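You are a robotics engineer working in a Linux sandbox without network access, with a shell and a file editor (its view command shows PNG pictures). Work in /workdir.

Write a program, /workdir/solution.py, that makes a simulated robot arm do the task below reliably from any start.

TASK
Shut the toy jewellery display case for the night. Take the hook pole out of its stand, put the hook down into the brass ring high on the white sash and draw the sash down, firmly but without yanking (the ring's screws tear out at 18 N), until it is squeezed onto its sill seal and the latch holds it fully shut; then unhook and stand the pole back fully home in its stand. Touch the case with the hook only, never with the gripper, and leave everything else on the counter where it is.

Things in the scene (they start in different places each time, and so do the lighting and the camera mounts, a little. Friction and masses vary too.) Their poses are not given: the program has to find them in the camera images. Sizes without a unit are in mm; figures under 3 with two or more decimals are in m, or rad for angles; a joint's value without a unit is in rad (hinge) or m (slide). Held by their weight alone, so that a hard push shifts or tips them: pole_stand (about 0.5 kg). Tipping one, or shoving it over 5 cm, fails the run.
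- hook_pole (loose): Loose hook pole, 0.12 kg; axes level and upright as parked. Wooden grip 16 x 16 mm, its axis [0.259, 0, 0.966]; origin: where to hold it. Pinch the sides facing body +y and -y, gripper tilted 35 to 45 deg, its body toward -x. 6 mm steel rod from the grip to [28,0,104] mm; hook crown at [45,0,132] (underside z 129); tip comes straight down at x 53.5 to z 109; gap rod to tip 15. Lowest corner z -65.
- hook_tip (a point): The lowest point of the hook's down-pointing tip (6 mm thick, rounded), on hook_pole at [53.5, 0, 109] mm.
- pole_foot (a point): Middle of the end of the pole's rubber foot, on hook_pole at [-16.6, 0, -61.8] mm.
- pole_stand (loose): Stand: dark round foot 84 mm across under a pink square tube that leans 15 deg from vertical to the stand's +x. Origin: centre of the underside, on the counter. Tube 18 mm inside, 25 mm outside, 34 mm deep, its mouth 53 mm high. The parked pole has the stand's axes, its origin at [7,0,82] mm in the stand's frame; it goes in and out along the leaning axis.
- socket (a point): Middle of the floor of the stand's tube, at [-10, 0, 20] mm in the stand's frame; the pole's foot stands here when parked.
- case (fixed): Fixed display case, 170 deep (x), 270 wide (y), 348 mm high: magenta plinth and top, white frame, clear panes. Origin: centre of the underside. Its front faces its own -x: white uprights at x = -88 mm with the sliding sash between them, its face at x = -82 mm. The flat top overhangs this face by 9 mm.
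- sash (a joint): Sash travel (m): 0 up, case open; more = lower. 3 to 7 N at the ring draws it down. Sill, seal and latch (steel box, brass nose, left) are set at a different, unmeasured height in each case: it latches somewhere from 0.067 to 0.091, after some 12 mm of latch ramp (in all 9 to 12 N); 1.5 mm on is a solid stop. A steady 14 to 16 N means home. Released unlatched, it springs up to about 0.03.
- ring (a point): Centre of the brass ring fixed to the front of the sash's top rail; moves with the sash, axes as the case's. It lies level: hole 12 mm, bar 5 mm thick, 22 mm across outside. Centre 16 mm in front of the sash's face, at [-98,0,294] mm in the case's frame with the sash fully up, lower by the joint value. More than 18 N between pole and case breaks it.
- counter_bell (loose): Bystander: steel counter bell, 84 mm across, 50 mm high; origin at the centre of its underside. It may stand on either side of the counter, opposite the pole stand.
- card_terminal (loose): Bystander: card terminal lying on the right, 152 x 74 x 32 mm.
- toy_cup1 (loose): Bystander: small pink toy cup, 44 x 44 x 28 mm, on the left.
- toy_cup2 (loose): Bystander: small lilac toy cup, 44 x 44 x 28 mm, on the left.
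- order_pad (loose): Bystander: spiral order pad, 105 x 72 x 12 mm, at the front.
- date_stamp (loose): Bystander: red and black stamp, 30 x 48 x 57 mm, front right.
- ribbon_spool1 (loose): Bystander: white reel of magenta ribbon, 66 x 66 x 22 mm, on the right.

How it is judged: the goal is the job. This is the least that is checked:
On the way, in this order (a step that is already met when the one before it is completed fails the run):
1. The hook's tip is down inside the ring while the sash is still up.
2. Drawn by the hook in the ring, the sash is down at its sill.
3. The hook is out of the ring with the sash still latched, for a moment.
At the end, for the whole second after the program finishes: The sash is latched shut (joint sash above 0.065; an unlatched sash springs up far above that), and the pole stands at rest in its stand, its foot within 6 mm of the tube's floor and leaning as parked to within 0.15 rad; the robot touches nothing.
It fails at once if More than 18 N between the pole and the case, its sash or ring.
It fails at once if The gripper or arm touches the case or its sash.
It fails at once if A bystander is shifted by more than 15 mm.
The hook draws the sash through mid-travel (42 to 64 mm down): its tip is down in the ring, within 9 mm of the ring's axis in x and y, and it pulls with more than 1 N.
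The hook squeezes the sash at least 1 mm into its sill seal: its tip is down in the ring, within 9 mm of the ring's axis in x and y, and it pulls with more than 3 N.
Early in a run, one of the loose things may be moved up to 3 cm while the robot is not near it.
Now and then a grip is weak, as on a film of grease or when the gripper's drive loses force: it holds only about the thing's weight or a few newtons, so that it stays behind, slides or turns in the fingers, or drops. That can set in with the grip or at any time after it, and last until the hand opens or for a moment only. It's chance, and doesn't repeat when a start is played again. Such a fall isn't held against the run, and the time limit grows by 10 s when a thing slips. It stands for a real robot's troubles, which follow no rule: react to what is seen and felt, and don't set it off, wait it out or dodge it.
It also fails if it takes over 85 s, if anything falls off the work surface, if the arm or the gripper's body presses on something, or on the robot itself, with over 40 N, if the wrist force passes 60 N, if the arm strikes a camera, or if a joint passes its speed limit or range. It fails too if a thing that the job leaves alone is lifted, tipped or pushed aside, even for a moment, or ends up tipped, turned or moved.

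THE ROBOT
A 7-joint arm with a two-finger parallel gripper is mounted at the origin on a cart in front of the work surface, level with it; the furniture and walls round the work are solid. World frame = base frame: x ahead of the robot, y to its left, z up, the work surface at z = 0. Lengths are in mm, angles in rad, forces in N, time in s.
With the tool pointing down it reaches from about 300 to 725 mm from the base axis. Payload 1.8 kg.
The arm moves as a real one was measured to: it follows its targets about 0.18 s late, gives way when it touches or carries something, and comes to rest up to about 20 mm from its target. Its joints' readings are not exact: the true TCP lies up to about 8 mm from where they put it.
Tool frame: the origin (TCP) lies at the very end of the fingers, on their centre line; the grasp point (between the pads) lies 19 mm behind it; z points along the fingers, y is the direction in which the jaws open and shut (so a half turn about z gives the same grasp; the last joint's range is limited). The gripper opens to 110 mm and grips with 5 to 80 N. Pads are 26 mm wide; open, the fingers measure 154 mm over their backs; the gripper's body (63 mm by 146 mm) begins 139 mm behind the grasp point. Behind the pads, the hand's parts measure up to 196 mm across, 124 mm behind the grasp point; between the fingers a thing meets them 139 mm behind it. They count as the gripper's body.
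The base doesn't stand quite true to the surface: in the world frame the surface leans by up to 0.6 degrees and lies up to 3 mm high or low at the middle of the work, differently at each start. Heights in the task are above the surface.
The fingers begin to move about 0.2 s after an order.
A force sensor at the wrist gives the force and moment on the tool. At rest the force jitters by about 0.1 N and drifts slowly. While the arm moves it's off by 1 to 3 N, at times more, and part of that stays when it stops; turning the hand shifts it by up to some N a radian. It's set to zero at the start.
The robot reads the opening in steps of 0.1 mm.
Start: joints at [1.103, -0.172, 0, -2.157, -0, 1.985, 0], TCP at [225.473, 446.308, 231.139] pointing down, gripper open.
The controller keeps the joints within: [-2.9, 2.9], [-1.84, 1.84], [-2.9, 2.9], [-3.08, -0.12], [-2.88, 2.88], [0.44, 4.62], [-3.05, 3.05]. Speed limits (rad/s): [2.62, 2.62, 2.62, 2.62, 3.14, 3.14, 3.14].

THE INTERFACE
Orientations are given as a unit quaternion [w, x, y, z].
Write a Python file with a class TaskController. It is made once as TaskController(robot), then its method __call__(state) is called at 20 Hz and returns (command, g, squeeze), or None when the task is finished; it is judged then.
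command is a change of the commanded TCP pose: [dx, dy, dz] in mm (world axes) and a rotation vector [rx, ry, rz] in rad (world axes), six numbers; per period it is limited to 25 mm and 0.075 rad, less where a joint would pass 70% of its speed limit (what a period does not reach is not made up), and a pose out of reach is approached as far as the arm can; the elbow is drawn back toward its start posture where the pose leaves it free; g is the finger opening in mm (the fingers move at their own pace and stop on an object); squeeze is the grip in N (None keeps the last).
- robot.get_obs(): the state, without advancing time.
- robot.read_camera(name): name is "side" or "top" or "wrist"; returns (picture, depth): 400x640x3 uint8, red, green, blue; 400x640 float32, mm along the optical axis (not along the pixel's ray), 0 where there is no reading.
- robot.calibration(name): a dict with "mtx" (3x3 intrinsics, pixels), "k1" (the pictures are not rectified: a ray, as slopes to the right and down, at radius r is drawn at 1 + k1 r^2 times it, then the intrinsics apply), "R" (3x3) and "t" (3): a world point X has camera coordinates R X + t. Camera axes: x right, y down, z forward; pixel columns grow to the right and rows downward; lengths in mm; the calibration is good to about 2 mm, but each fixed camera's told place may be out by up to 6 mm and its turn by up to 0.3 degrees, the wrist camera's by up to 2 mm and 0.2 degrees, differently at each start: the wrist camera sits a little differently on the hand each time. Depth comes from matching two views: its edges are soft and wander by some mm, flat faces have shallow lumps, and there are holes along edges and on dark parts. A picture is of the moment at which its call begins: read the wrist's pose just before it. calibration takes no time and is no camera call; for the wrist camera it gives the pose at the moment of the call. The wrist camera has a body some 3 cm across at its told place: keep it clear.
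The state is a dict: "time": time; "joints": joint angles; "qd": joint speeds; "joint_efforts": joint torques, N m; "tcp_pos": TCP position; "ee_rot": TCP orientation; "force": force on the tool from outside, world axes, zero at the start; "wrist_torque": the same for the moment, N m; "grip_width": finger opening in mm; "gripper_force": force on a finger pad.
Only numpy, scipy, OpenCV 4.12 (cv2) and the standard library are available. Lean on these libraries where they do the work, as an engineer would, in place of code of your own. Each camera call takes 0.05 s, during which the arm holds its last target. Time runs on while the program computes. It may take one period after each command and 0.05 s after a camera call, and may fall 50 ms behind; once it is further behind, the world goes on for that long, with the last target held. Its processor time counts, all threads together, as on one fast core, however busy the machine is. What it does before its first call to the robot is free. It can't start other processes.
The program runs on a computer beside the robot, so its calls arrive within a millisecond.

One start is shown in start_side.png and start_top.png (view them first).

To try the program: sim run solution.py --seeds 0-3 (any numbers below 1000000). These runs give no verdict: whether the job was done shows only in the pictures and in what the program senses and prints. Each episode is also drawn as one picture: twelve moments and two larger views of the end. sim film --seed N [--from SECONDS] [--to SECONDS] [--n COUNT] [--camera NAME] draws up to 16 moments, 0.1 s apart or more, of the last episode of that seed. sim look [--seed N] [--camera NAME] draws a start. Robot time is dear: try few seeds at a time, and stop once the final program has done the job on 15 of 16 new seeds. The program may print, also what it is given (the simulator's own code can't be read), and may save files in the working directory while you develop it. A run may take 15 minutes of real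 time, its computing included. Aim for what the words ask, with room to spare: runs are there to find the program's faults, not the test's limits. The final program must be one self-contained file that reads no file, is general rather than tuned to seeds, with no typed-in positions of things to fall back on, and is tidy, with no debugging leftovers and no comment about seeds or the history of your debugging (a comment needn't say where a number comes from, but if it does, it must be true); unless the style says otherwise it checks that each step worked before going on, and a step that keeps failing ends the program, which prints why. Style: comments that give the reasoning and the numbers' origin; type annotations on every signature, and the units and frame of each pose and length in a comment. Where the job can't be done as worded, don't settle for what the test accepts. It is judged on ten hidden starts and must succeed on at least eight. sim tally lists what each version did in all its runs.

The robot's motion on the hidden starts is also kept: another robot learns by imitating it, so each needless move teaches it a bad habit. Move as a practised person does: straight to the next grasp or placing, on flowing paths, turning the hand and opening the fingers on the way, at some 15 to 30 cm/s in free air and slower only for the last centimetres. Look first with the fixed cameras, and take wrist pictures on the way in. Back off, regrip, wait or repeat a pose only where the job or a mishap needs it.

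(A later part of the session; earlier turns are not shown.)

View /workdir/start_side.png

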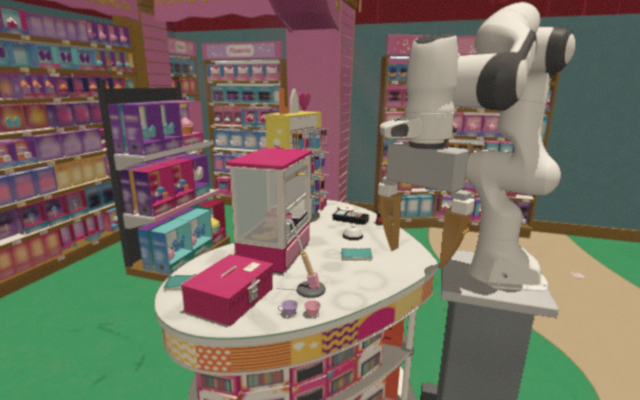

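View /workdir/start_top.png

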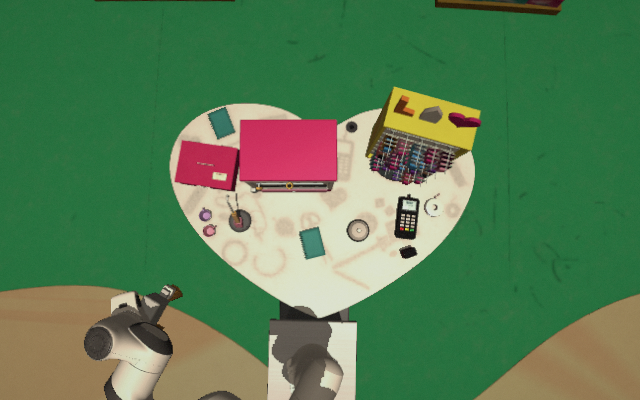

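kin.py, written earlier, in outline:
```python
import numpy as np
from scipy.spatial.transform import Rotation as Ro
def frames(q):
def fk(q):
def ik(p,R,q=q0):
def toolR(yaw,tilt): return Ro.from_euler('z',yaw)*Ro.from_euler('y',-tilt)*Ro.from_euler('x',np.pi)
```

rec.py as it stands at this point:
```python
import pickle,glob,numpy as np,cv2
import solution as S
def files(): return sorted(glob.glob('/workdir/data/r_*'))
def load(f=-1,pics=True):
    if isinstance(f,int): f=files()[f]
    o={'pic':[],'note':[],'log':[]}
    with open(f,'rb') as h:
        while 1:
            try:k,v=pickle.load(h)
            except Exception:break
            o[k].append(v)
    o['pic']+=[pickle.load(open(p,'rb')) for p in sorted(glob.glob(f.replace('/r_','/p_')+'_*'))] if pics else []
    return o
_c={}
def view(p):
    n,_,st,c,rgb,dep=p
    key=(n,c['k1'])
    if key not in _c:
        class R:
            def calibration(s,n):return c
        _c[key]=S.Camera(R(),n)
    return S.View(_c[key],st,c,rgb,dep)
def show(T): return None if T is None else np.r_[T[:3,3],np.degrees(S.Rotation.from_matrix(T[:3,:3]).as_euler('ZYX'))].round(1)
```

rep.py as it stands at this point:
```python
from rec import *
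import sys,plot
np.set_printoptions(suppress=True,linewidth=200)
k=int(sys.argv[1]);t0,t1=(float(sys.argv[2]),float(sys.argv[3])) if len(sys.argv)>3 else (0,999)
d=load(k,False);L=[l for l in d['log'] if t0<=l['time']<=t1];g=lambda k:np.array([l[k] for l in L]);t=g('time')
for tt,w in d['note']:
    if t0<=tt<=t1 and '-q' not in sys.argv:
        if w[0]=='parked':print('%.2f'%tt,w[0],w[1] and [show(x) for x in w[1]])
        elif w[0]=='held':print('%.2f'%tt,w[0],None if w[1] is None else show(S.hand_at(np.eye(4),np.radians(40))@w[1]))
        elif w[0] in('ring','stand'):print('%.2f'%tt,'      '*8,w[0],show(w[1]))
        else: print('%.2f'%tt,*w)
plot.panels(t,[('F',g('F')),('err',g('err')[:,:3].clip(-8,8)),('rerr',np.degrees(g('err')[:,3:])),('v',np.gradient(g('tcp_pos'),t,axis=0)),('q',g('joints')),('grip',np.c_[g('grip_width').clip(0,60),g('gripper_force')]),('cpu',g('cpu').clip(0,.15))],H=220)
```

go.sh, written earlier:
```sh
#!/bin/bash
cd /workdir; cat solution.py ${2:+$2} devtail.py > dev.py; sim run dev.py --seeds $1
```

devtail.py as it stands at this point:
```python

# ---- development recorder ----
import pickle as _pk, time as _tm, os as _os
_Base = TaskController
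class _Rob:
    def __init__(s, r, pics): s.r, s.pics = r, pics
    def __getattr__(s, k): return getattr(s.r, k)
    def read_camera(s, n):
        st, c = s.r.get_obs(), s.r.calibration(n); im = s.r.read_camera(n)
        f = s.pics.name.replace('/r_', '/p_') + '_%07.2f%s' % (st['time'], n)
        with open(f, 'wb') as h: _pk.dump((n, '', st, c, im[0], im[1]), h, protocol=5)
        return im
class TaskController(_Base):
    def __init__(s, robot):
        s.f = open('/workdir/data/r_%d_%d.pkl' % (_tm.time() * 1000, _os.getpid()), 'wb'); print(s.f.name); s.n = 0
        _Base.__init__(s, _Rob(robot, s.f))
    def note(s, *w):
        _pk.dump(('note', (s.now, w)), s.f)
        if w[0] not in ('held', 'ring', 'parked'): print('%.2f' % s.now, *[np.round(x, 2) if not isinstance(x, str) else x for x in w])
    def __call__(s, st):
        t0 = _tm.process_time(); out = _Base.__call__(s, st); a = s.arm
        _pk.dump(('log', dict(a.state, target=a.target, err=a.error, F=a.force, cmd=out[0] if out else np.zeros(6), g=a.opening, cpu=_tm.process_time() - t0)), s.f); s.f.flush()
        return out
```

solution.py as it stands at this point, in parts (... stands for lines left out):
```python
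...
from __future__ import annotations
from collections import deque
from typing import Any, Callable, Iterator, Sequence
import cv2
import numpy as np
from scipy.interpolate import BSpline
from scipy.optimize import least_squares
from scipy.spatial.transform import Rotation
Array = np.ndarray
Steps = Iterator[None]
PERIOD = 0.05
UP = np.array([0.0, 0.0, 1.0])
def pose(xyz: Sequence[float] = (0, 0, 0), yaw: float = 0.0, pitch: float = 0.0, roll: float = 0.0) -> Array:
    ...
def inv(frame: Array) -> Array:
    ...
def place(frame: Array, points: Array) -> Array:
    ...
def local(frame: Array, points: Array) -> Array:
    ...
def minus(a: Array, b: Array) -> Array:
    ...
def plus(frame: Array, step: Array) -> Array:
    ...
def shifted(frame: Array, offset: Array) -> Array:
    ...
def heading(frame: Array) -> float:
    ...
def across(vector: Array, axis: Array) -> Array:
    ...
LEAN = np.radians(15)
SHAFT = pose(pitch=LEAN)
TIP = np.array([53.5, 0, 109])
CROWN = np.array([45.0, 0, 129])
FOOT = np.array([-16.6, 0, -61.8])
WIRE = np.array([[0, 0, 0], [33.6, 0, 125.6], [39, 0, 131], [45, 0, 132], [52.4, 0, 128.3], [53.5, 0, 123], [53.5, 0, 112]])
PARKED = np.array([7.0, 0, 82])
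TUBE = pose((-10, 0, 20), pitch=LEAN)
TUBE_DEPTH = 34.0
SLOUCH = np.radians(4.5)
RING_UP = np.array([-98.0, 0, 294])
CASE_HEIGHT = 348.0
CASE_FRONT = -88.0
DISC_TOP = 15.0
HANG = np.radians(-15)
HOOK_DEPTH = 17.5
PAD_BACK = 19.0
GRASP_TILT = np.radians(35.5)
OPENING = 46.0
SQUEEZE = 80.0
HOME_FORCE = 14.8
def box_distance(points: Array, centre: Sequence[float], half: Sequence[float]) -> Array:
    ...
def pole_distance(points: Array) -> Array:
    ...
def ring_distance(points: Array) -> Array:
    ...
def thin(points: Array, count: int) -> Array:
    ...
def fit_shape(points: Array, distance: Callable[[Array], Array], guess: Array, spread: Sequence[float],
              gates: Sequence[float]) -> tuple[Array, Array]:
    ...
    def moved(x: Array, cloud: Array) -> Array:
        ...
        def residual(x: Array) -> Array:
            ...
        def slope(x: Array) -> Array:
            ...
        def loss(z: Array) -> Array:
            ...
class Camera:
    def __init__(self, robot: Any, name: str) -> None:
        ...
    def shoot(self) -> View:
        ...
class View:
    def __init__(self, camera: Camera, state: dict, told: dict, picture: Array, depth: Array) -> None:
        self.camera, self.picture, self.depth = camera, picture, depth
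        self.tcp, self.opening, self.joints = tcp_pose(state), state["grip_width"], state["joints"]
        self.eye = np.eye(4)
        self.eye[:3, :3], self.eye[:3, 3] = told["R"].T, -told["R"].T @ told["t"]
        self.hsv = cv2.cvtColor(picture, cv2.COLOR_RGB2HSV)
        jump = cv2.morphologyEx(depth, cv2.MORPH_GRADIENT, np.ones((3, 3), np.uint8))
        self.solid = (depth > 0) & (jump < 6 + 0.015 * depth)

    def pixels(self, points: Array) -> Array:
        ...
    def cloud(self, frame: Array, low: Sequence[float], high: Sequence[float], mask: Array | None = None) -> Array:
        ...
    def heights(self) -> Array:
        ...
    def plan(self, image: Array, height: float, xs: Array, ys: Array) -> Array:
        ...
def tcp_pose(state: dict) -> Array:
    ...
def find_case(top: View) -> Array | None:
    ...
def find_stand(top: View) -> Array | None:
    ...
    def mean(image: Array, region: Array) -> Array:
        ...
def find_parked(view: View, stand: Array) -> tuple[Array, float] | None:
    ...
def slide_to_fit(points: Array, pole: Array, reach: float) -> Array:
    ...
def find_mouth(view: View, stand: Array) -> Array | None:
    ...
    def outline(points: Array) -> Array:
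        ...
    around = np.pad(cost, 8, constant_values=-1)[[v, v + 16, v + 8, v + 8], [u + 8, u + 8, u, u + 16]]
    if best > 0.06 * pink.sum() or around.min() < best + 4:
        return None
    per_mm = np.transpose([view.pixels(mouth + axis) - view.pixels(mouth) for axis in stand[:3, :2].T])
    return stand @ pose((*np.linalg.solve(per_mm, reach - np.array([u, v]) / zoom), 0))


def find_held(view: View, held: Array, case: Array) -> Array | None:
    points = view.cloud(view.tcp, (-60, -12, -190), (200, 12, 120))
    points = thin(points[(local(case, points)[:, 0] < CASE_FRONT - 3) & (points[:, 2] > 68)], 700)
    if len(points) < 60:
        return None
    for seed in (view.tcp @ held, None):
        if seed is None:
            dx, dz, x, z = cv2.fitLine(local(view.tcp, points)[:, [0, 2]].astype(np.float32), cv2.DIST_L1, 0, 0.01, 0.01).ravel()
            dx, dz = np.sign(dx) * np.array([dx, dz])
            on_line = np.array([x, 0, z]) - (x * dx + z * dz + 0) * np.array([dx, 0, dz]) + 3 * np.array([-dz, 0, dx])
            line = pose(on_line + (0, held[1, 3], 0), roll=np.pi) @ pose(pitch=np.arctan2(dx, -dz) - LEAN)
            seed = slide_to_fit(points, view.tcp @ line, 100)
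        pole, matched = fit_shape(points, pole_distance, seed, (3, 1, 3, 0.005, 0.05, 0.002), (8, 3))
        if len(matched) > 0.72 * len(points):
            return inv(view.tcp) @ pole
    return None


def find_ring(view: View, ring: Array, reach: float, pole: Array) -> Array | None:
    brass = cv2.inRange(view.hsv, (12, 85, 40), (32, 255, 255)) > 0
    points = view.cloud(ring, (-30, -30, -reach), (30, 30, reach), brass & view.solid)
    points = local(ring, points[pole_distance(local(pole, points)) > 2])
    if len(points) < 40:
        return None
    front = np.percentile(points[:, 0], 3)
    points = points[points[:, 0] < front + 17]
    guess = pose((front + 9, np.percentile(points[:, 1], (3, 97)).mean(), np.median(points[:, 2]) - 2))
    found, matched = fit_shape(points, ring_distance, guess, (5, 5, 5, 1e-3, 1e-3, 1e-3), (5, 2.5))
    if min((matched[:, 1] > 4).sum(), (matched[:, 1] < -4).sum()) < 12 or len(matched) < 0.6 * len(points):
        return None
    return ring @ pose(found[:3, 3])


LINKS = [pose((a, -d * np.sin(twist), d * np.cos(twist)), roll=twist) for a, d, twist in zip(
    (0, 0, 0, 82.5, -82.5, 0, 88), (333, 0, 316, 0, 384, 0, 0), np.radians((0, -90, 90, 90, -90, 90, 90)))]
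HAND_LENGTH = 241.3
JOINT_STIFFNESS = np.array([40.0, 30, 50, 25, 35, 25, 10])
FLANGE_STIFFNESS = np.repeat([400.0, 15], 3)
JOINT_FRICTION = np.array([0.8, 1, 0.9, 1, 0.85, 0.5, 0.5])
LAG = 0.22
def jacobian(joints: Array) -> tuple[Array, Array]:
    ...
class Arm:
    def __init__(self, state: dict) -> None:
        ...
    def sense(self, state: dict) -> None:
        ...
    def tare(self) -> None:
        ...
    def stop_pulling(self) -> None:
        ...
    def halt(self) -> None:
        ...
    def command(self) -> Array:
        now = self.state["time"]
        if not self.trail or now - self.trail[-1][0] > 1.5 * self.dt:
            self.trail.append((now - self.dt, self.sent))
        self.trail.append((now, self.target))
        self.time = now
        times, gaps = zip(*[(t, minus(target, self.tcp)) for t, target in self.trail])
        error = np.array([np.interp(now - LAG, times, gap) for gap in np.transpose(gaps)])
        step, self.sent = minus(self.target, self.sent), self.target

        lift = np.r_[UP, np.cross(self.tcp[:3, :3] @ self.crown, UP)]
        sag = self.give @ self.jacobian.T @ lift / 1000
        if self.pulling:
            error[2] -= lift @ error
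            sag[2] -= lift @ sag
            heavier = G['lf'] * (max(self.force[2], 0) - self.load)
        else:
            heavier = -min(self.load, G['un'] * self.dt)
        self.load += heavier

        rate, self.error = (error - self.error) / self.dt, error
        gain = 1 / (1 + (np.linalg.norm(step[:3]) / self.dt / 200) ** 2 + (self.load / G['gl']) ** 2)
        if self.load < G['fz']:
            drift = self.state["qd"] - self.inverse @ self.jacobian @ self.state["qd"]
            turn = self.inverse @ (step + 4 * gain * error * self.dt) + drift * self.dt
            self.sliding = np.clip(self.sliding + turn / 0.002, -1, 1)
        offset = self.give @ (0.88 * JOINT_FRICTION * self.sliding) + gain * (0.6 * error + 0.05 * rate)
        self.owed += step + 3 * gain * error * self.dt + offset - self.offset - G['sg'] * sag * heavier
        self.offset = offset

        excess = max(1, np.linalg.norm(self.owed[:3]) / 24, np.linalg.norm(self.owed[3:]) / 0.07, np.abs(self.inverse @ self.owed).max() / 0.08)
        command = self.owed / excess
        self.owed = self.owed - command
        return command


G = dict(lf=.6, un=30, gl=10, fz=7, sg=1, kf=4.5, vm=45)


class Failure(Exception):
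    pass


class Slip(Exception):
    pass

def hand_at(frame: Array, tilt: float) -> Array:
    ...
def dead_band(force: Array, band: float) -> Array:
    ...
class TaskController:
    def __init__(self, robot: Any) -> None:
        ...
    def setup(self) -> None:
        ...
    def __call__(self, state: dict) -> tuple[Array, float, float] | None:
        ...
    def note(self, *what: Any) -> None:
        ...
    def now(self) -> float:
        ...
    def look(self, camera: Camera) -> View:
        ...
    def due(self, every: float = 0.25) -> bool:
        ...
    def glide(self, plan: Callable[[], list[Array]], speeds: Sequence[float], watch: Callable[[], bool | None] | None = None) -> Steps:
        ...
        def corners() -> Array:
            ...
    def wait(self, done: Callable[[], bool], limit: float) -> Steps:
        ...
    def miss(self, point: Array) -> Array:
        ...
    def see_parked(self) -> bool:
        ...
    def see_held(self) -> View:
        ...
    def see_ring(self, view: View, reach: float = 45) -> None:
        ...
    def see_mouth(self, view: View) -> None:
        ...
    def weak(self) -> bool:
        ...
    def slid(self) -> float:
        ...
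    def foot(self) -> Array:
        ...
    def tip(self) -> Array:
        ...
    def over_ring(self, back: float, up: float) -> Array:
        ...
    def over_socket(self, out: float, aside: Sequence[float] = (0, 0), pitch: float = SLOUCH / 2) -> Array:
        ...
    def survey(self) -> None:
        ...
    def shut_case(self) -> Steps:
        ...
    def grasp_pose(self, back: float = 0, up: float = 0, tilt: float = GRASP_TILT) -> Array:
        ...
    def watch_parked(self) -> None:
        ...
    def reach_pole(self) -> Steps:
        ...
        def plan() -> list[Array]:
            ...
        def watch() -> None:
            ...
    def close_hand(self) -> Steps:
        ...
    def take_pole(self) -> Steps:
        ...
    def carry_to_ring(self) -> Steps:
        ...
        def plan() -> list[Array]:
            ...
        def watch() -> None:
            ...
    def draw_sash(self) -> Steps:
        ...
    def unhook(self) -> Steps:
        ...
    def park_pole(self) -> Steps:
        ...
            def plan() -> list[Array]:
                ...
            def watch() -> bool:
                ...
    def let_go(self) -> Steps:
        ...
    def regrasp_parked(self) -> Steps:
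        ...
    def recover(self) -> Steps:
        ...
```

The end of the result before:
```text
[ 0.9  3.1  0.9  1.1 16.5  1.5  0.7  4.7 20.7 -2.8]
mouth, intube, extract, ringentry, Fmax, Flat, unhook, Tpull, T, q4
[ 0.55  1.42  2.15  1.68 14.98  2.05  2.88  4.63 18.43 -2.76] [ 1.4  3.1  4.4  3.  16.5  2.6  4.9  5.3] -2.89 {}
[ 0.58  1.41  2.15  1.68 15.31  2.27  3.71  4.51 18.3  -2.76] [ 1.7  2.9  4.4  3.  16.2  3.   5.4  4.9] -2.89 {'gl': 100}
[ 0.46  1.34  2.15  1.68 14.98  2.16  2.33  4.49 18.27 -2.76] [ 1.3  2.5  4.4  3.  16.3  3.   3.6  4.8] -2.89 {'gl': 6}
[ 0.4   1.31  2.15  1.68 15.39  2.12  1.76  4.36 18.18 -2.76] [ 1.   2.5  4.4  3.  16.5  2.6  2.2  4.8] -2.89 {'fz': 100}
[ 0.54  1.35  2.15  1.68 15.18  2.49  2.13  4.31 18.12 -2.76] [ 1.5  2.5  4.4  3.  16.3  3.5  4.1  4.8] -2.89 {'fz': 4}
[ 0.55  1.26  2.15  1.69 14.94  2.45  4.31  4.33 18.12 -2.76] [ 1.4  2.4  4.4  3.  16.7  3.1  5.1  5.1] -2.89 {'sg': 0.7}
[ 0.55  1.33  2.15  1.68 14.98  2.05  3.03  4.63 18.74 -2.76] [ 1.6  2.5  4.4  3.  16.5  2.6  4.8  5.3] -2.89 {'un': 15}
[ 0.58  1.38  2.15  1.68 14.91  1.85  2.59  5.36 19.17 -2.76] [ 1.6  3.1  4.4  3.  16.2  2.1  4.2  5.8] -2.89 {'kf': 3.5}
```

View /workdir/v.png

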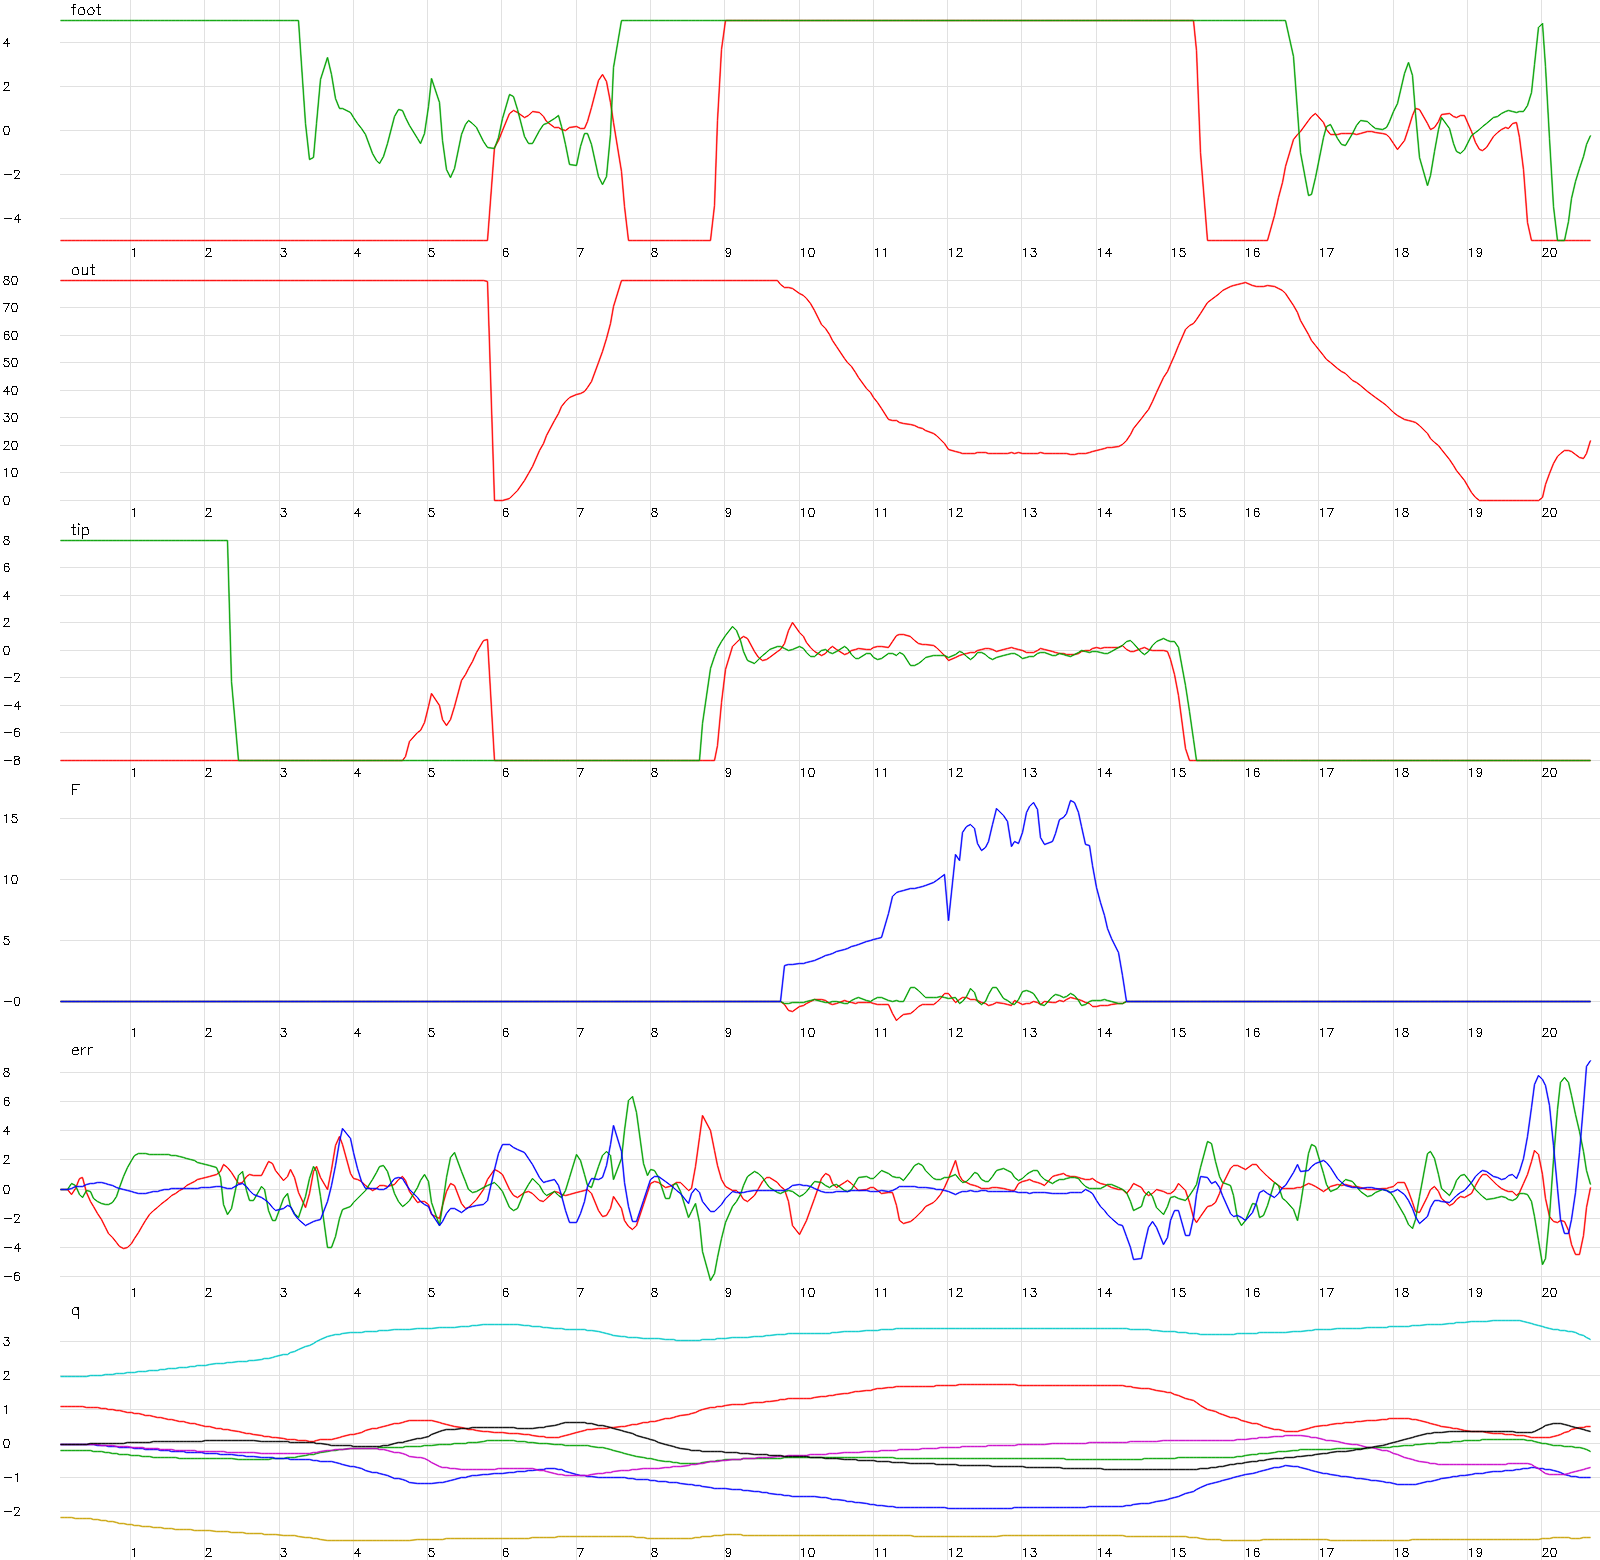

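```bash
cd /workdir; export OMP_NUM_THREADS=1; python3 harness.py "[dict(fz=100,**k) for k in (dict(lf=.15),dict(lf=.3),dict(lf=.3,gl=5),dict(lf=.15,gl=5),dict(lf=.3,gl=3),dict(lf=.3,gl=5,kf=3.5),dict(lf=.3,gl=5,sg=1.15),dict(lf=.3,gl=5,sg=.8))]"; python3 - <<'E'
import kin,armsim,numpy as np
from scipy.spatial.transform import Rotation as Ro
r=np.radians
R=kin.toolR(r(-4.37),r(40));o=np.array([519,-156.5,82]);z=R.apply([0,0,1]);p0,R0=kin.fk(kin.q0)[0],Ro.from_matrix(kin.fk(kin.q0)[1])
mj=lambda n:np.diff((lambda u:u**3*(10-15*u+6*u*u))(np.linspace(0,1,n+1)))[:,None]
dP=np.vstack([mj(50)*(o-130*z-p0),np.zeros((24,3)),mj(20)*90*z]);dR=np.vstack([mj(50)*(R*R0.inv()).as_rotvec(),np.zeros((44,3))])
q=kin.iksim(dP,dR,armsim.PAR['kn'])
for i in (25,30,35,40,50,74,78,80,82):print(i,q[i].round(2),(kin.fk(q[i])[0]-(o-130*z)).round())
E
```

```text
mouth, intube, extract, ringentry, Fmax, Flat, unhook, Tpull, T, q4
[ 0.57  1.45  2.15  1.69 15.28  2.17  2.55  4.42 18.18 -2.76] [ 1.7  3.3  4.4  3.  16.7  3.   3.8  4.9] -2.89 {'fz': 100, 'lf': 0.15}
[ 0.51  1.35  2.15  1.68 15.19  2.16  1.94  4.31 18.1  -2.76] [ 1.7  2.6  4.4  3.  16.3  2.7  2.7  4.8] -2.89 {'fz': 100, 'lf': 0.3}
[ 0.48  1.33  2.15  1.68 14.95  2.15  1.91  4.33 18.11 -2.76] [ 1.3  2.6  4.4  3.  15.7  2.4  2.7  4.8] -2.89 {'fz': 100, 'lf': 0.3, 'gl': 5}
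[ 0.47  1.33  2.15  1.69 14.94  2.15  2.23  4.44 18.22 -2.76] [ 1.3  2.4  4.4  3.  16.5  2.5  3.   5. ] -2.89 {'fz': 100, 'lf': 0.15, 'gl': 5}
[ 0.57  1.33  2.15  1.68 15.04  2.3   1.86  4.29 18.08 -2.76] [ 1.3  2.6  4.4  3.  16.1  2.6  2.6  4.8] -2.89 {'fz': 100, 'lf': 0.3, 'gl': 3}
[ 0.6   1.26  2.15  1.68 14.76  1.84  1.88  5.16 18.96 -2.76] [ 1.6  2.5  4.4  3.  15.9  2.   2.2  5.6] -2.89 {'fz': 100, 'lf': 0.3, 'gl': 5, 'kf': 3.5}
[ 0.55  1.42  2.15  1.68 14.94  1.97  1.72  4.49 18.27 -2.76] [ 1.5  3.1  4.4  3.  15.9  2.5  2.3  5.1] -2.89 {'fz': 100, 'lf': 0.3, 'gl': 5, 'sg': 1.15}
[ 0.51  1.33  2.15  1.69 15.47  2.48  2.63  4.37 18.18 -2.76] [ 1.3  2.6  4.4  3.  16.1  3.   3.7  4.8] -2.89 {'fz': 100, 'lf': 0.3, 'gl': 5, 'sg': 0.8}
25 [ 0.58 -1.09 -0.18 -3.01 -0.34  2.28  0.15] [-97. 276.  23.]
30 [ 0.27 -1.19 -0.36 -3.13 -0.48  2.45  0.06] [-60. 169.  14.]
35 [ 0.04 -1.04 -0.52 -3.14 -0.56  2.71 -0.02] [-29.  82.   7.]
40 [-0.03 -0.86 -0.61 -3.1  -0.57  2.92 -0.06] [-9. 26.  2.]
50 [-0.04 -0.77 -0.65 -3.08 -0.53  3.02 -0.09] [ 0. -0. -0.]
74 [-0.05 -0.76 -0.62 -3.09 -0.46  3.03 -0.14] [ 0. -0. -0.]
78 [-0.04 -0.71 -0.62 -3.08 -0.45  3.08 -0.14] [ 6. -0. -7.]
80 [-0.01 -0.63 -0.64 -3.07 -0.44  3.14 -0.14] [ 14.  -1. -16.]
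82 [ 0.04 -0.54 -0.67 -3.05 -0.42  3.22 -0.14] [ 23.  -2. -28.]
```

```bash
cd /workdir; python3 - <<'E'
s=open('solution.py').read()
s=s.replace("""        if self.load < G['fz']:
            drift = self.state["qd"] - self.inverse @ self.jacobian @ self.state["qd"]
            turn = self.inverse @ (step + 4 * gain * error * self.dt) + drift * self.dt
            self.sliding = np.clip(self.sliding + turn / 0.002, -1, 1)
""","""        drift = self.state["qd"] - self.inverse @ self.jacobian @ self.state["qd"]
        turn = self.inverse @ (step + 4 * gain * error * self.dt) + drift * self.dt
        self.sliding = np.clip(self.sliding + turn / 0.002, -1, 1)
""").replace("G = dict(lf=.6, un=30, gl=10, fz=7, sg=1, kf=4.5, vm=45)\n\n\n","").replace("G['sg'] * ","")
for k,v in dict(lf=.3,un=30,gl=5,kf=4.5,vm=45).items(): s=s.replace("G['%s']"%k,str(v))
open('solution.py','w').write(s)
s=open('devtail.py').read().replace("('held', 'ring', 'parked')","('held', 'ring', 'parked', 'stand')");open('devtail.py','w').write(s)
E
cat > t11.py <<'E'
from rec import *
np.set_printoptions(suppress=True,linewidth=200)
for k in (-2,-1):
  d=load(k);case=S.find_case(view(d['pic'][0]));H=[(t,w[1]) for t,w in d['note'] if w[0]=='held'];h0=H[0][1]
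  for p in [p for p in d['pic'][1:] if p[2]['time']>H[0][0]-.1][::(5 if k==-2 else 1)]:
    v=view(p);f=lambda h:None if h is None else show(S.hand_at(np.eye(4),np.radians(40))@h)
    print('%.2f'%p[2]['time'],f(S.find_held(v,h0,case)),f(S.find_held(v,h0@S.pose((20,0,-30),pitch=.5),case)))
E
python3 t11.py
```

```text
5.96 [-1.3 -0.2  1.2 -0.1 -0.1  0.4] [-1.4 -0.6  1.2 -0.  -0.1  0.2]
7.46 [-1.4 -0.4  1.3 -0.1  0.   0.4] [-1.5 -0.7  1.3 -0.   0.1  0.2]
9.31 [-1.2 -0.2  1.2 -0.1 -0.1  0.4] [-1.3 -0.6  1.2 -0.  -0.   0.3]
11.31 None None
13.86 None None
15.66 [-1.6 -0.2  1.3 -0.1 -0.4  0.2] [-1.6 -0.5  1.3 -0.  -0.4  0.1]
17.16 [-1.4 -0.1  1.4 -0.1 -0.4  0.2] [-1.5 -0.5  1.4 -0.  -0.4  0.1]
5.15 [-0.4 -0.3 -0.1  0.3  0.4 -0.1] [-0.4 -0.1 -0.1  0.   0.4 -0.1]
5.45 [-0.2 -0.2 -1.1  0.3  0.7 -0.1] [-0.2  0.  -1.   0.   0.7 -0.1]
5.75 [-7.5  0.  -8.1  0.3  3.  -0.3] [ -3.5   0.3 -16.9   0.    2.4  -0.1]
6.05 [ -5.2   0.4 -26.1  -0.    2.6   0.2] [ -5.2   0.4 -26.1  -0.    2.7   0.2]
```

```bash
cd /workdir; python3 - <<'E'
s=open('solution.py').read()
i=s.index("def find_held");j=s.index("def find_ring")
s=s[:i]+'''def find_held(view: View, held: Array, case: Array) -> Array | None:
    slab = view.tcp, (-60, -12, -190), (200, 12, 120)
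    plain, brass = view.cloud(*slab, view.solid & ~view.brass), view.cloud(*slab, view.solid & view.brass)
    points = np.vstack([plain[local(case, plain)[:, 0] < CASE_FRONT - 5], brass[local(case, brass)[:, 0] < CASE_FRONT - 28]])
    points = thin(points[points[:, 2] > 68], 700)
    if len(points) < 60:
        return None
    spread = (3, 1, 3, 0.005, 0.05, 0.002)
    pole, matched = fit_shape(points, pole_distance, view.tcp @ held, spread, (6, 3))
    if len(matched) < 0.8 * len(points) or np.linalg.norm(minus(pole, view.tcp @ held)[:3]) > 2:
        dx, dz, x, z = cv2.fitLine(local(view.tcp, points)[:, [0, 2]].astype(np.float32), cv2.DIST_L1, 0, 0.01, 0.01).ravel()
        along = np.sign(dx) * np.array([dx, 0, dz])
        origin = across(np.array([x, held[1, 3], z]), along) + 3 * np.cross(along, (0, 1, 0))
        line = pose(origin, roll=np.pi) @ pose(pitch=np.arctan2(along[0], -along[2]) - LEAN)
        pole, _ = fit_shape(points, pole_distance, slide_to_fit(points, view.tcp @ line, 100), spread, (8,))
        pole, matched = fit_shape(points, pole_distance, slide_to_fit(points, pole, 20), spread, (6, 3))
    print(len(points),round(len(matched)/len(points),2),end=' ')
    return inv(view.tcp) @ pole if len(matched) > 0.65 * len(points) else None


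'''+s[j:]
s=s.replace("""    brass = cv2.inRange(view.hsv, (12, 85, 40), (32, 255, 255)) > 0
""","").replace("brass & view.solid)","view.brass & view.solid)").replace("        jump = cv2.morph","        self.brass = cv2.inRange(self.hsv, (12, 85, 40), (32, 255, 255)) > 0\n        jump = cv2.morph")
open('solution.py','w').write(s)
E
python3 t11.py;  sed -i '/print(len(points),round/d' solution.py; ./go.sh 0-3
```

```text
700 0.99 700 0.99 5.96 [-1.4 -0.4  1.2 -0.1 -0.   0.4] [-1.4 -0.5  1.2 -0.  -0.   0.3]
700 0.99 700 0.99 7.46 [-1.4 -0.3  1.4 -0.1  0.1  0.4] [-1.4 -0.5  1.4 -0.   0.1  0.3]
700 1.0 700 1.0 9.31 [-1.4 -0.3  1.3 -0.1  0.1  0.3] [-1.4 -0.5  1.3 -0.   0.1  0.3]
700 0.99 700 0.99 11.31 [-1.4 -0.1  1.3 -0.1 -0.1  0.4] [-1.4 -0.2  1.3 -0.  -0.1  0.4]
700 0.99 700 0.99 13.86 [-1.5  0.1  1.5 -0.1 -1.   0.3] [-1.5 -0.1  1.5 -0.  -1.   0.3]
700 1.0 700 1.0 15.66 [-1.5 -0.2  1.4 -0.1 -0.4  0.3] [-1.5 -0.4  1.4 -0.  -0.4  0.2]
700 0.99 700 0.99 17.16 [-1.5 -0.   1.3 -0.1 -0.4  0.3] [-1.5 -0.2  1.3 -0.  -0.4  0.2]
700 0.99 700 0.99 5.15 [-0.4 -0.2 -0.1  0.3  0.4 -0. ] [-0.3  0.  -0.1 -0.   0.4  0. ]
700 1.0 700 1.0 5.45 [-0.2 -0.1 -1.1  0.3  0.7 -0.1] [-0.2  0.1 -1.1  0.   0.7 -0. ]
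700 1.0 700 1.0 5.75 [ -3.4   0.2 -17.    0.    2.3  -0.2] [ -3.4   0.2 -17.    0.    2.3  -0.1]
700 1.0 700 1.0 6.05 [ -7.    1.1 -31.8  -0.    2.7   0.2] [ -7.    1.1 -31.8  -0.    2.7   0.2]
seed 0: ran (20.96 s, 0.36 s of it while the program computed)
  peaks (forces smoothed over 0.04 s; joint_speed as a share of its limit): {'wrist_N': 14.33, 'joint_speed': 0.51}
  printed:
    /workdir/data/r_1799218434968_2107.pkl
    5.77 grasped 13.35
    8.42 over ring [-0.9  -0.94 12.29]
    12.92 home [  1.5   -0.2  -17.59]
    18.56 stopped [ 2.61 -0.55  0.6 ] [-2.84  0.5   5.25]
    19.66 proud -0.19
seed 1: ran (19.97 s, 0.37 s of it while the program computed)
  peaks (forces smoothed over 0.04 s; joint_speed as a share of its limit): {'wrist_N': 13.21, 'joint_speed': 0.61}
  printed:
    /workdir/data/r_1799218434803_2108.pkl
    5.07 grasped 13.35
    7.87 over ring [ 0.27 -2.18 11.43]
    12.07 home [  1.65  -0.06 -17.4 ]
    17.42 stopped [ 1.59 -0.12  0.3 ] [-2.69  0.53  5.76]
    18.67 proud -0.77
seed 2: ran (22.12 s, 0.42 s of it while the program computed)
  peaks (forces smoothed over 0.04 s; joint_speed as a share of its limit): {'wrist_N': 13.74, 'joint_speed': 0.54}
  printed:
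    /workdir/data/r_1799218434903_2111.pkl
    5.97 grasped 13.35
    9.12 over ring [ 1.66 -0.45 11.49]
    13.52 home [  1.33  -0.94 -17.52]
    18.97 stopped [1.58 0.61 0.42] [-2.53  1.04  5.07]
    20.82 proud -0.45
seed 3: ran (20.07 s, 0.38 s of it while the program computed)
  peaks (forces smoothed over 0.04 s; joint_speed as a share of its limit): {'wrist_N': 14.0, 'joint_speed': 0.55}
  printed:
    /workdir/data/r_1799218434919_2110.pkl
    4.99 grasped 13.35
    7.54 over ring [-0.37 -0.45  8.42]
    12.38 home [  1.45  -0.68 -17.65]
    17.48 stopped [ 1.7  -0.4   1.82] [-2.72  0.8   5.75]
    18.77 proud 0.34
seed 0 drawn, picture: /workdir/pics/film_10_0.png
seed 1 drawn, picture: /workdir/pics/film_10_1.png
seed 2 drawn, picture: /workdir/pics/film_10_2.png
seed 3 drawn, picture: /workdir/pics/film_10_3.png
4 run
```

View /workdir/pics/film_10_1.png

```bash
cd /workdir; python3 rep.py -1 | grep -v held | tail -32
```

View /workdir/v.png

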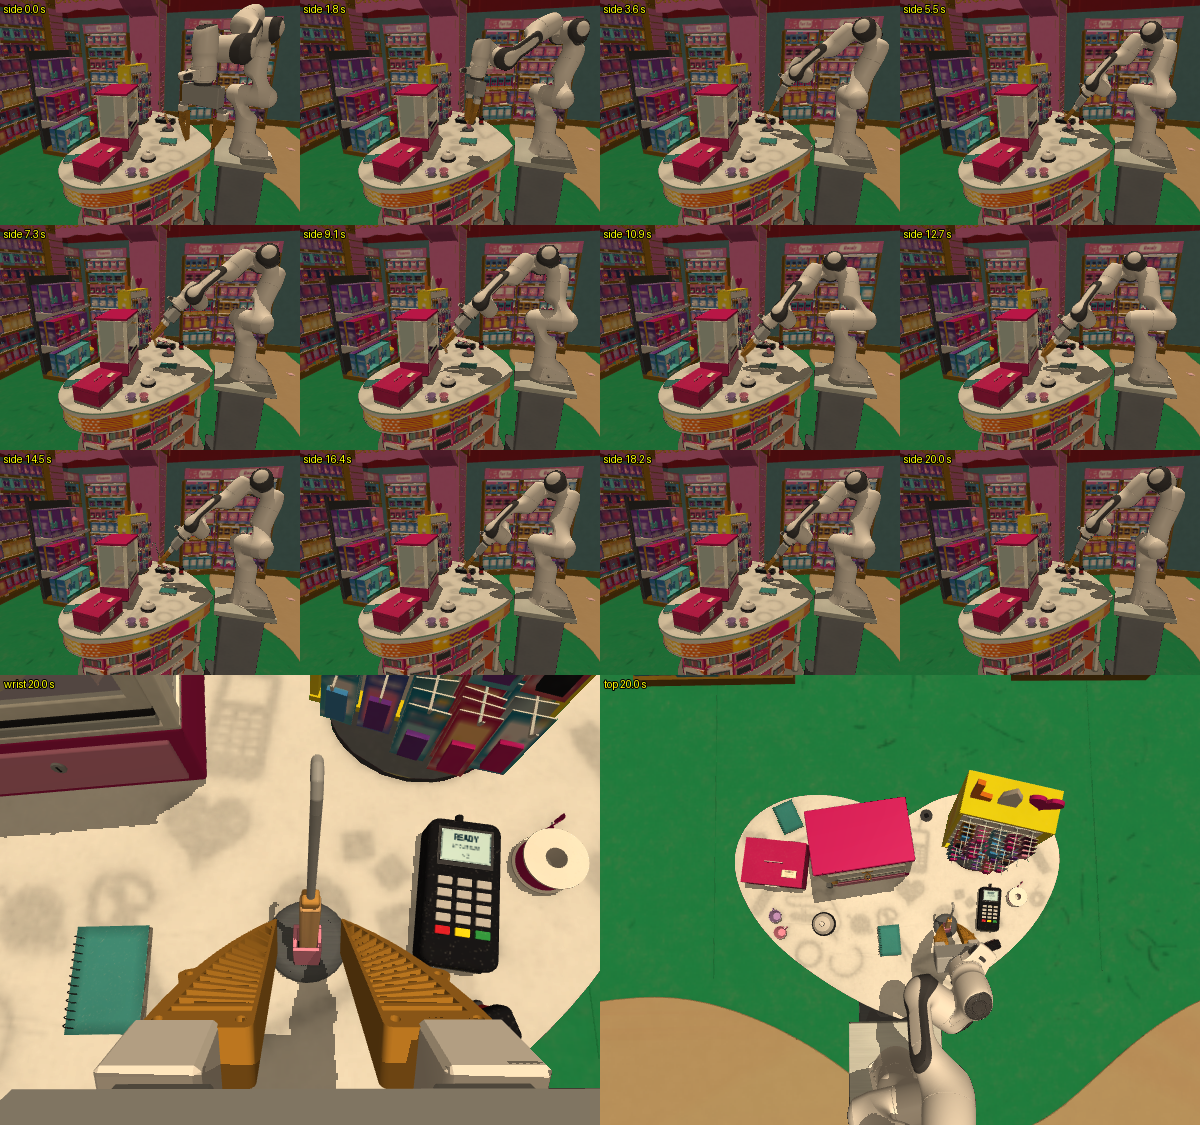

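```text
8.97                                                  ring [635.1  40.2 282.8  -8.3   0.    0. ]
9.27                                                  ring [634.9  40.9 282.6  -8.3   0.    0. ]
9.57                                                  ring [634.9  40.7 280.5  -8.3   0.    0. ]
9.87                                                  ring [635.   40.9 270.8  -8.3   0.    0. ]
10.17                                                  ring [634.8  41.1 259.2  -8.3   0.    0. ]
10.47                                                  ring [634.9  41.2 247.6  -8.3   0.    0. ]
10.77                                                  ring [635.2  41.3 236.2  -8.3   0.    0. ]
11.07                                                  ring [635.3  41.3 230.9  -8.3   0.    0. ]
11.37                                                  ring [635.2  41.3 226.7  -8.3   0.    0. ]
12.02                                                  ring [635.3  41.2 221.3  -8.3   0.    0. ]
12.67                                                  ring [635.3  41.1 221.2  -8.3   0.    0. ]
12.92 home [  1.49505006  -0.20468879 -17.58593595]
13.32                                                  ring [635.6  40.9 222.1  -8.3   0.    0. ]
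13.62                                                  ring [635.8  40.9 223.8  -8.3   0.    0. ]
13.92                                                  ring [636.1  40.6 223.8  -8.3   0.    0. ]
14.22                                                  ring [636.3  40.7 223.8  -8.3   0.    0. ]
14.52                                                  ring None
14.82                                                  ring [636.1  40.3 224.5  -8.3   0.    0. ]
15.12                                                  ring [635.5  40.3 224.1  -8.3   0.    0. ]
15.42                                                  ring [634.6  40.1 223.4  -8.3   0.    0. ]
15.72                                                  ring [634.3  40.  222.9  -8.3   0.    0. ]
15.92                                                  stand [ 512.4 -157.5    5.9  -12.5    0.     0. ]
16.12                                                  stand [ 512.3 -157.     5.9  -12.5    0.     0. ]
16.32                                                  stand [ 512.2 -156.4    5.9  -12.5    0.     0. ]
16.52                                                  stand [ 512.3 -156.     5.9  -12.5    0.     0. ]
16.76                                                  stand [ 512.1 -155.7    5.9  -12.5    0.     0. ]
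16.96                                                  stand [ 512.  -155.2    5.9  -12.5    0.     0. ]
17.16                                                  stand [ 512.  -155.     5.9  -12.5    0.     0. ]
17.36                                                  stand [ 511.6 -154.7    5.9  -12.5    0.     0. ]
18.56 stopped [ 2.60693674 -0.55421116  0.59668302] [-2.84105914  0.49619416  5.24556945]
19.66 parked [array([ 522.5, -160.5,   88.2,  -11.9,    2.1,    0. ])]
19.66 proud -0.18660427136745739
```

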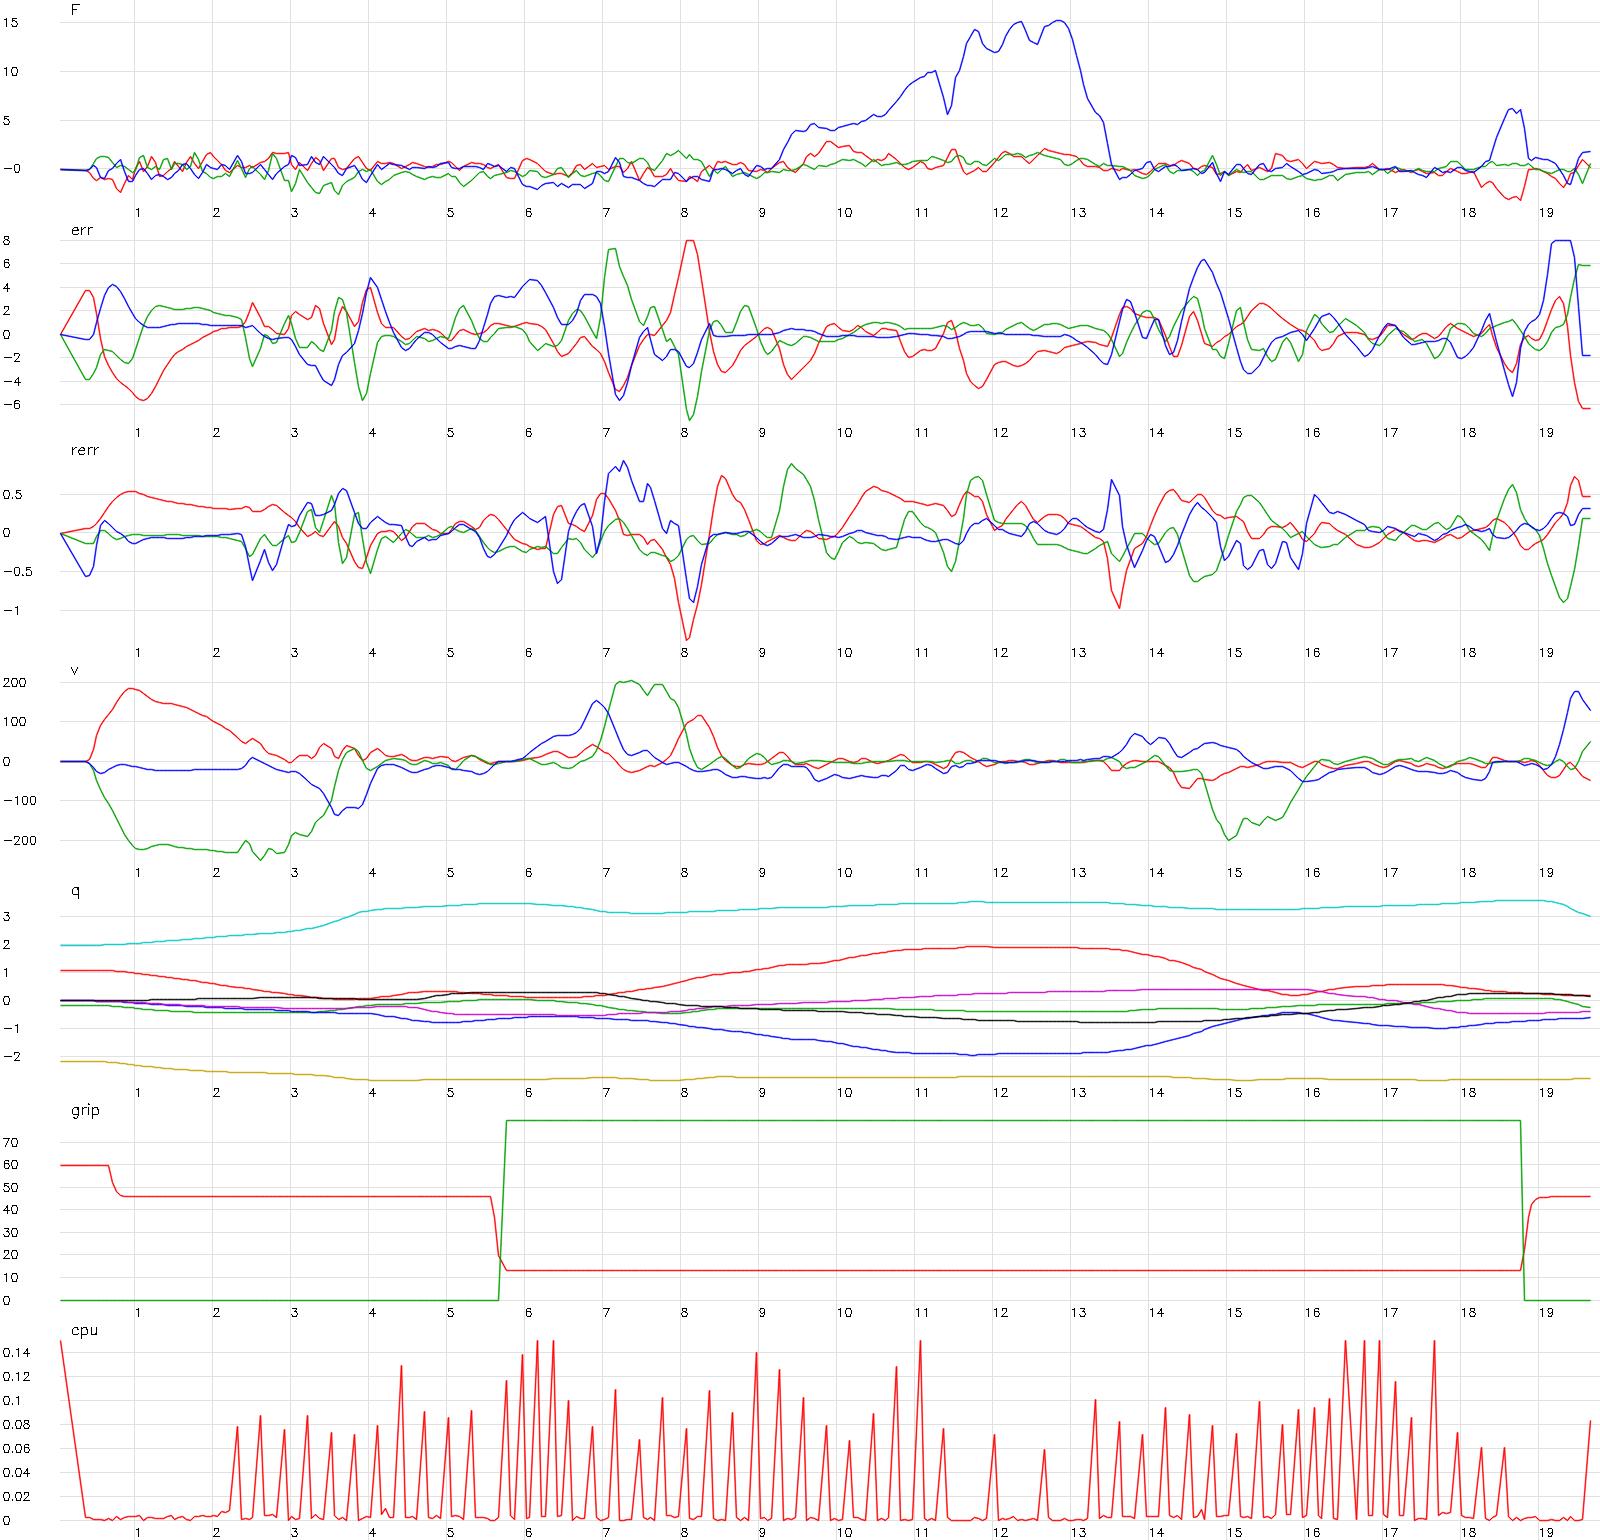

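```bash
cd /workdir; ./go.sh 4-13 | grep -v "drawn\|printed"
```

```text
seed 4: ran (20.05 s, 0.15 s of it while the program computed)
  peaks (forces smoothed over 0.04 s; joint_speed as a share of its limit): {'wrist_N': 13.18, 'joint_speed': 0.63}
    /workdir/data/r_1799218632187_2224.pkl
    5.15 grasped 13.35
    8.10 over ring [ 2.38  0.63 10.32]
    11.95 home [  1.41   0.31 -17.76]
    17.45 stopped [0.95 0.26 0.57] [-1.15  1.35  4.63]
    18.75 proud -0.75
seed 5: ran (19.26 s, 0.21 s of it while the program computed)
  peaks (forces smoothed over 0.04 s; joint_speed as a share of its limit): {'wrist_N': 12.64, 'joint_speed': 0.41}
    /workdir/data/r_1799218631879_2228.pkl
    3.40 grasped 13.35
    6.55 over ring [0.95 2.22 9.44]
    11.71 home [  1.52  -0.31 -17.87]
    16.81 stopped [0.65 1.27 0.51] [-1.72 -1.33  4.43]
    17.96 proud -0.11
seed 6: ran (20.87 s, 0.28 s of it while the program computed)
  peaks (forces smoothed over 0.04 s; joint_speed as a share of its limit): {'wrist_N': 14.07, 'joint_speed': 0.55}
    /workdir/data/r_1799218631783_2229.pkl
    4.05 grasped 13.35
    7.01 over ring [1.53 1.25 7.92]
    12.43 home [  1.6    0.07 -17.86]
    17.68 stopped [ 1.1  -0.35  1.01] [-1.83 -0.53  4.38]
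    19.57 proud 0.26
seed 7: ran (21.24 s, 0.14 s of it while the program computed)
  peaks (forces smoothed over 0.04 s; joint_speed as a share of its limit): {'wrist_N': 13.99, 'joint_speed': 0.51}
    /workdir/data/r_1799218631975_2227.pkl
    5.24 grasped 13.35
    8.19 over ring [ 0.68 -1.75 10.44]
    12.59 home [  1.27  -1.13 -17.69]
    18.29 stopped [ 2.05 -0.06  1.23] [-2.71  0.81  5.43]
    19.94 proud -0.23
seed 8: ran (18.67 s, 0.23 s of it while the program computed)
  peaks (forces smoothed over 0.04 s; joint_speed as a share of its limit): {'wrist_N': 12.96, 'joint_speed': 0.45}
    /workdir/data/r_1799218727809_2257.pkl
    3.62 grasped 13.35
    6.33 over ring [ 1.66 -1.69  4.43]
    11.22 home [  0.96  -0.64 -18.15]
    16.12 stopped [1.28 1.21 1.24] [-1.99 -1.11  4.16]
    17.38 proud 0.65
seed 9: ran (7.3 s, 0.1 s of it while the program computed)
  peaks (forces smoothed over 0.04 s; joint_speed as a share of its limit): {'wrist_N': 2.76, 'joint_speed': 0.38}
    /workdir/data/r_1799218727812_2260.pkl
    3.50 grasped 13.35
    Giving up: the wrist camera does not see the ring
seed 10: ran (20.82 s, 0.53 s of it while the program computed)
  peaks (forces smoothed over 0.04 s; joint_speed as a share of its limit): {'wrist_N': 14.62, 'joint_speed': 0.65}
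    /workdir/data/r_1799218732763_2273.pkl
    5.49 grasped 13.35
    8.26 over ring [-1.48 -2.   11.8 ]
    12.78 home [  1.92  -0.61 -17.34]
    18.18 stopped [1.68 0.35 1.09] [-3.02  0.85  5.66]
    19.52 proud 0.1
seed 11: ran (3.48 s, 0.12 s of it while the program computed)
  peaks (forces smoothed over 0.04 s; joint_speed as a share of its limit): {'wrist_N': 1.8, 'joint_speed': 0.51}
    /workdir/data/r_1799218745844_2281.pkl
    Giving up: the wrist camera does not see the pole in its stand
seed 12: ran (20.94 s, 0.19 s of it while the program computed)
  peaks (forces smoothed over 0.04 s; joint_speed as a share of its limit): {'wrist_N': 13.41, 'joint_speed': 0.59}
    /workdir/data/r_1799218768143_2290.pkl
    4.99 grasped 13.35
    8.44 over ring [ 1.46 -1.82  8.38]
    12.64 home [  1.79   0.6  -17.89]
    18.44 stopped [0.63 0.04 1.03] [-1.93  1.19  4.19]
    19.64 proud -0.11
seed 13: ran (20.11 s, 0.16 s of it while the program computed)
  peaks (forces smoothed over 0.04 s; joint_speed as a share of its limit): {'wrist_N': 13.91, 'joint_speed': 0.56}
    /workdir/data/r_1799218789829_2298.pkl
    4.71 grasped 13.35
    7.66 over ring [ 2.45 -0.35  7.96]
    12.21 home [  2.01  -0.23 -17.81]
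    17.56 stopped [ 1.75 -0.52  0.89] [-2.74 -0.04  5.86]
    18.81 proud -0.36
10 run
```

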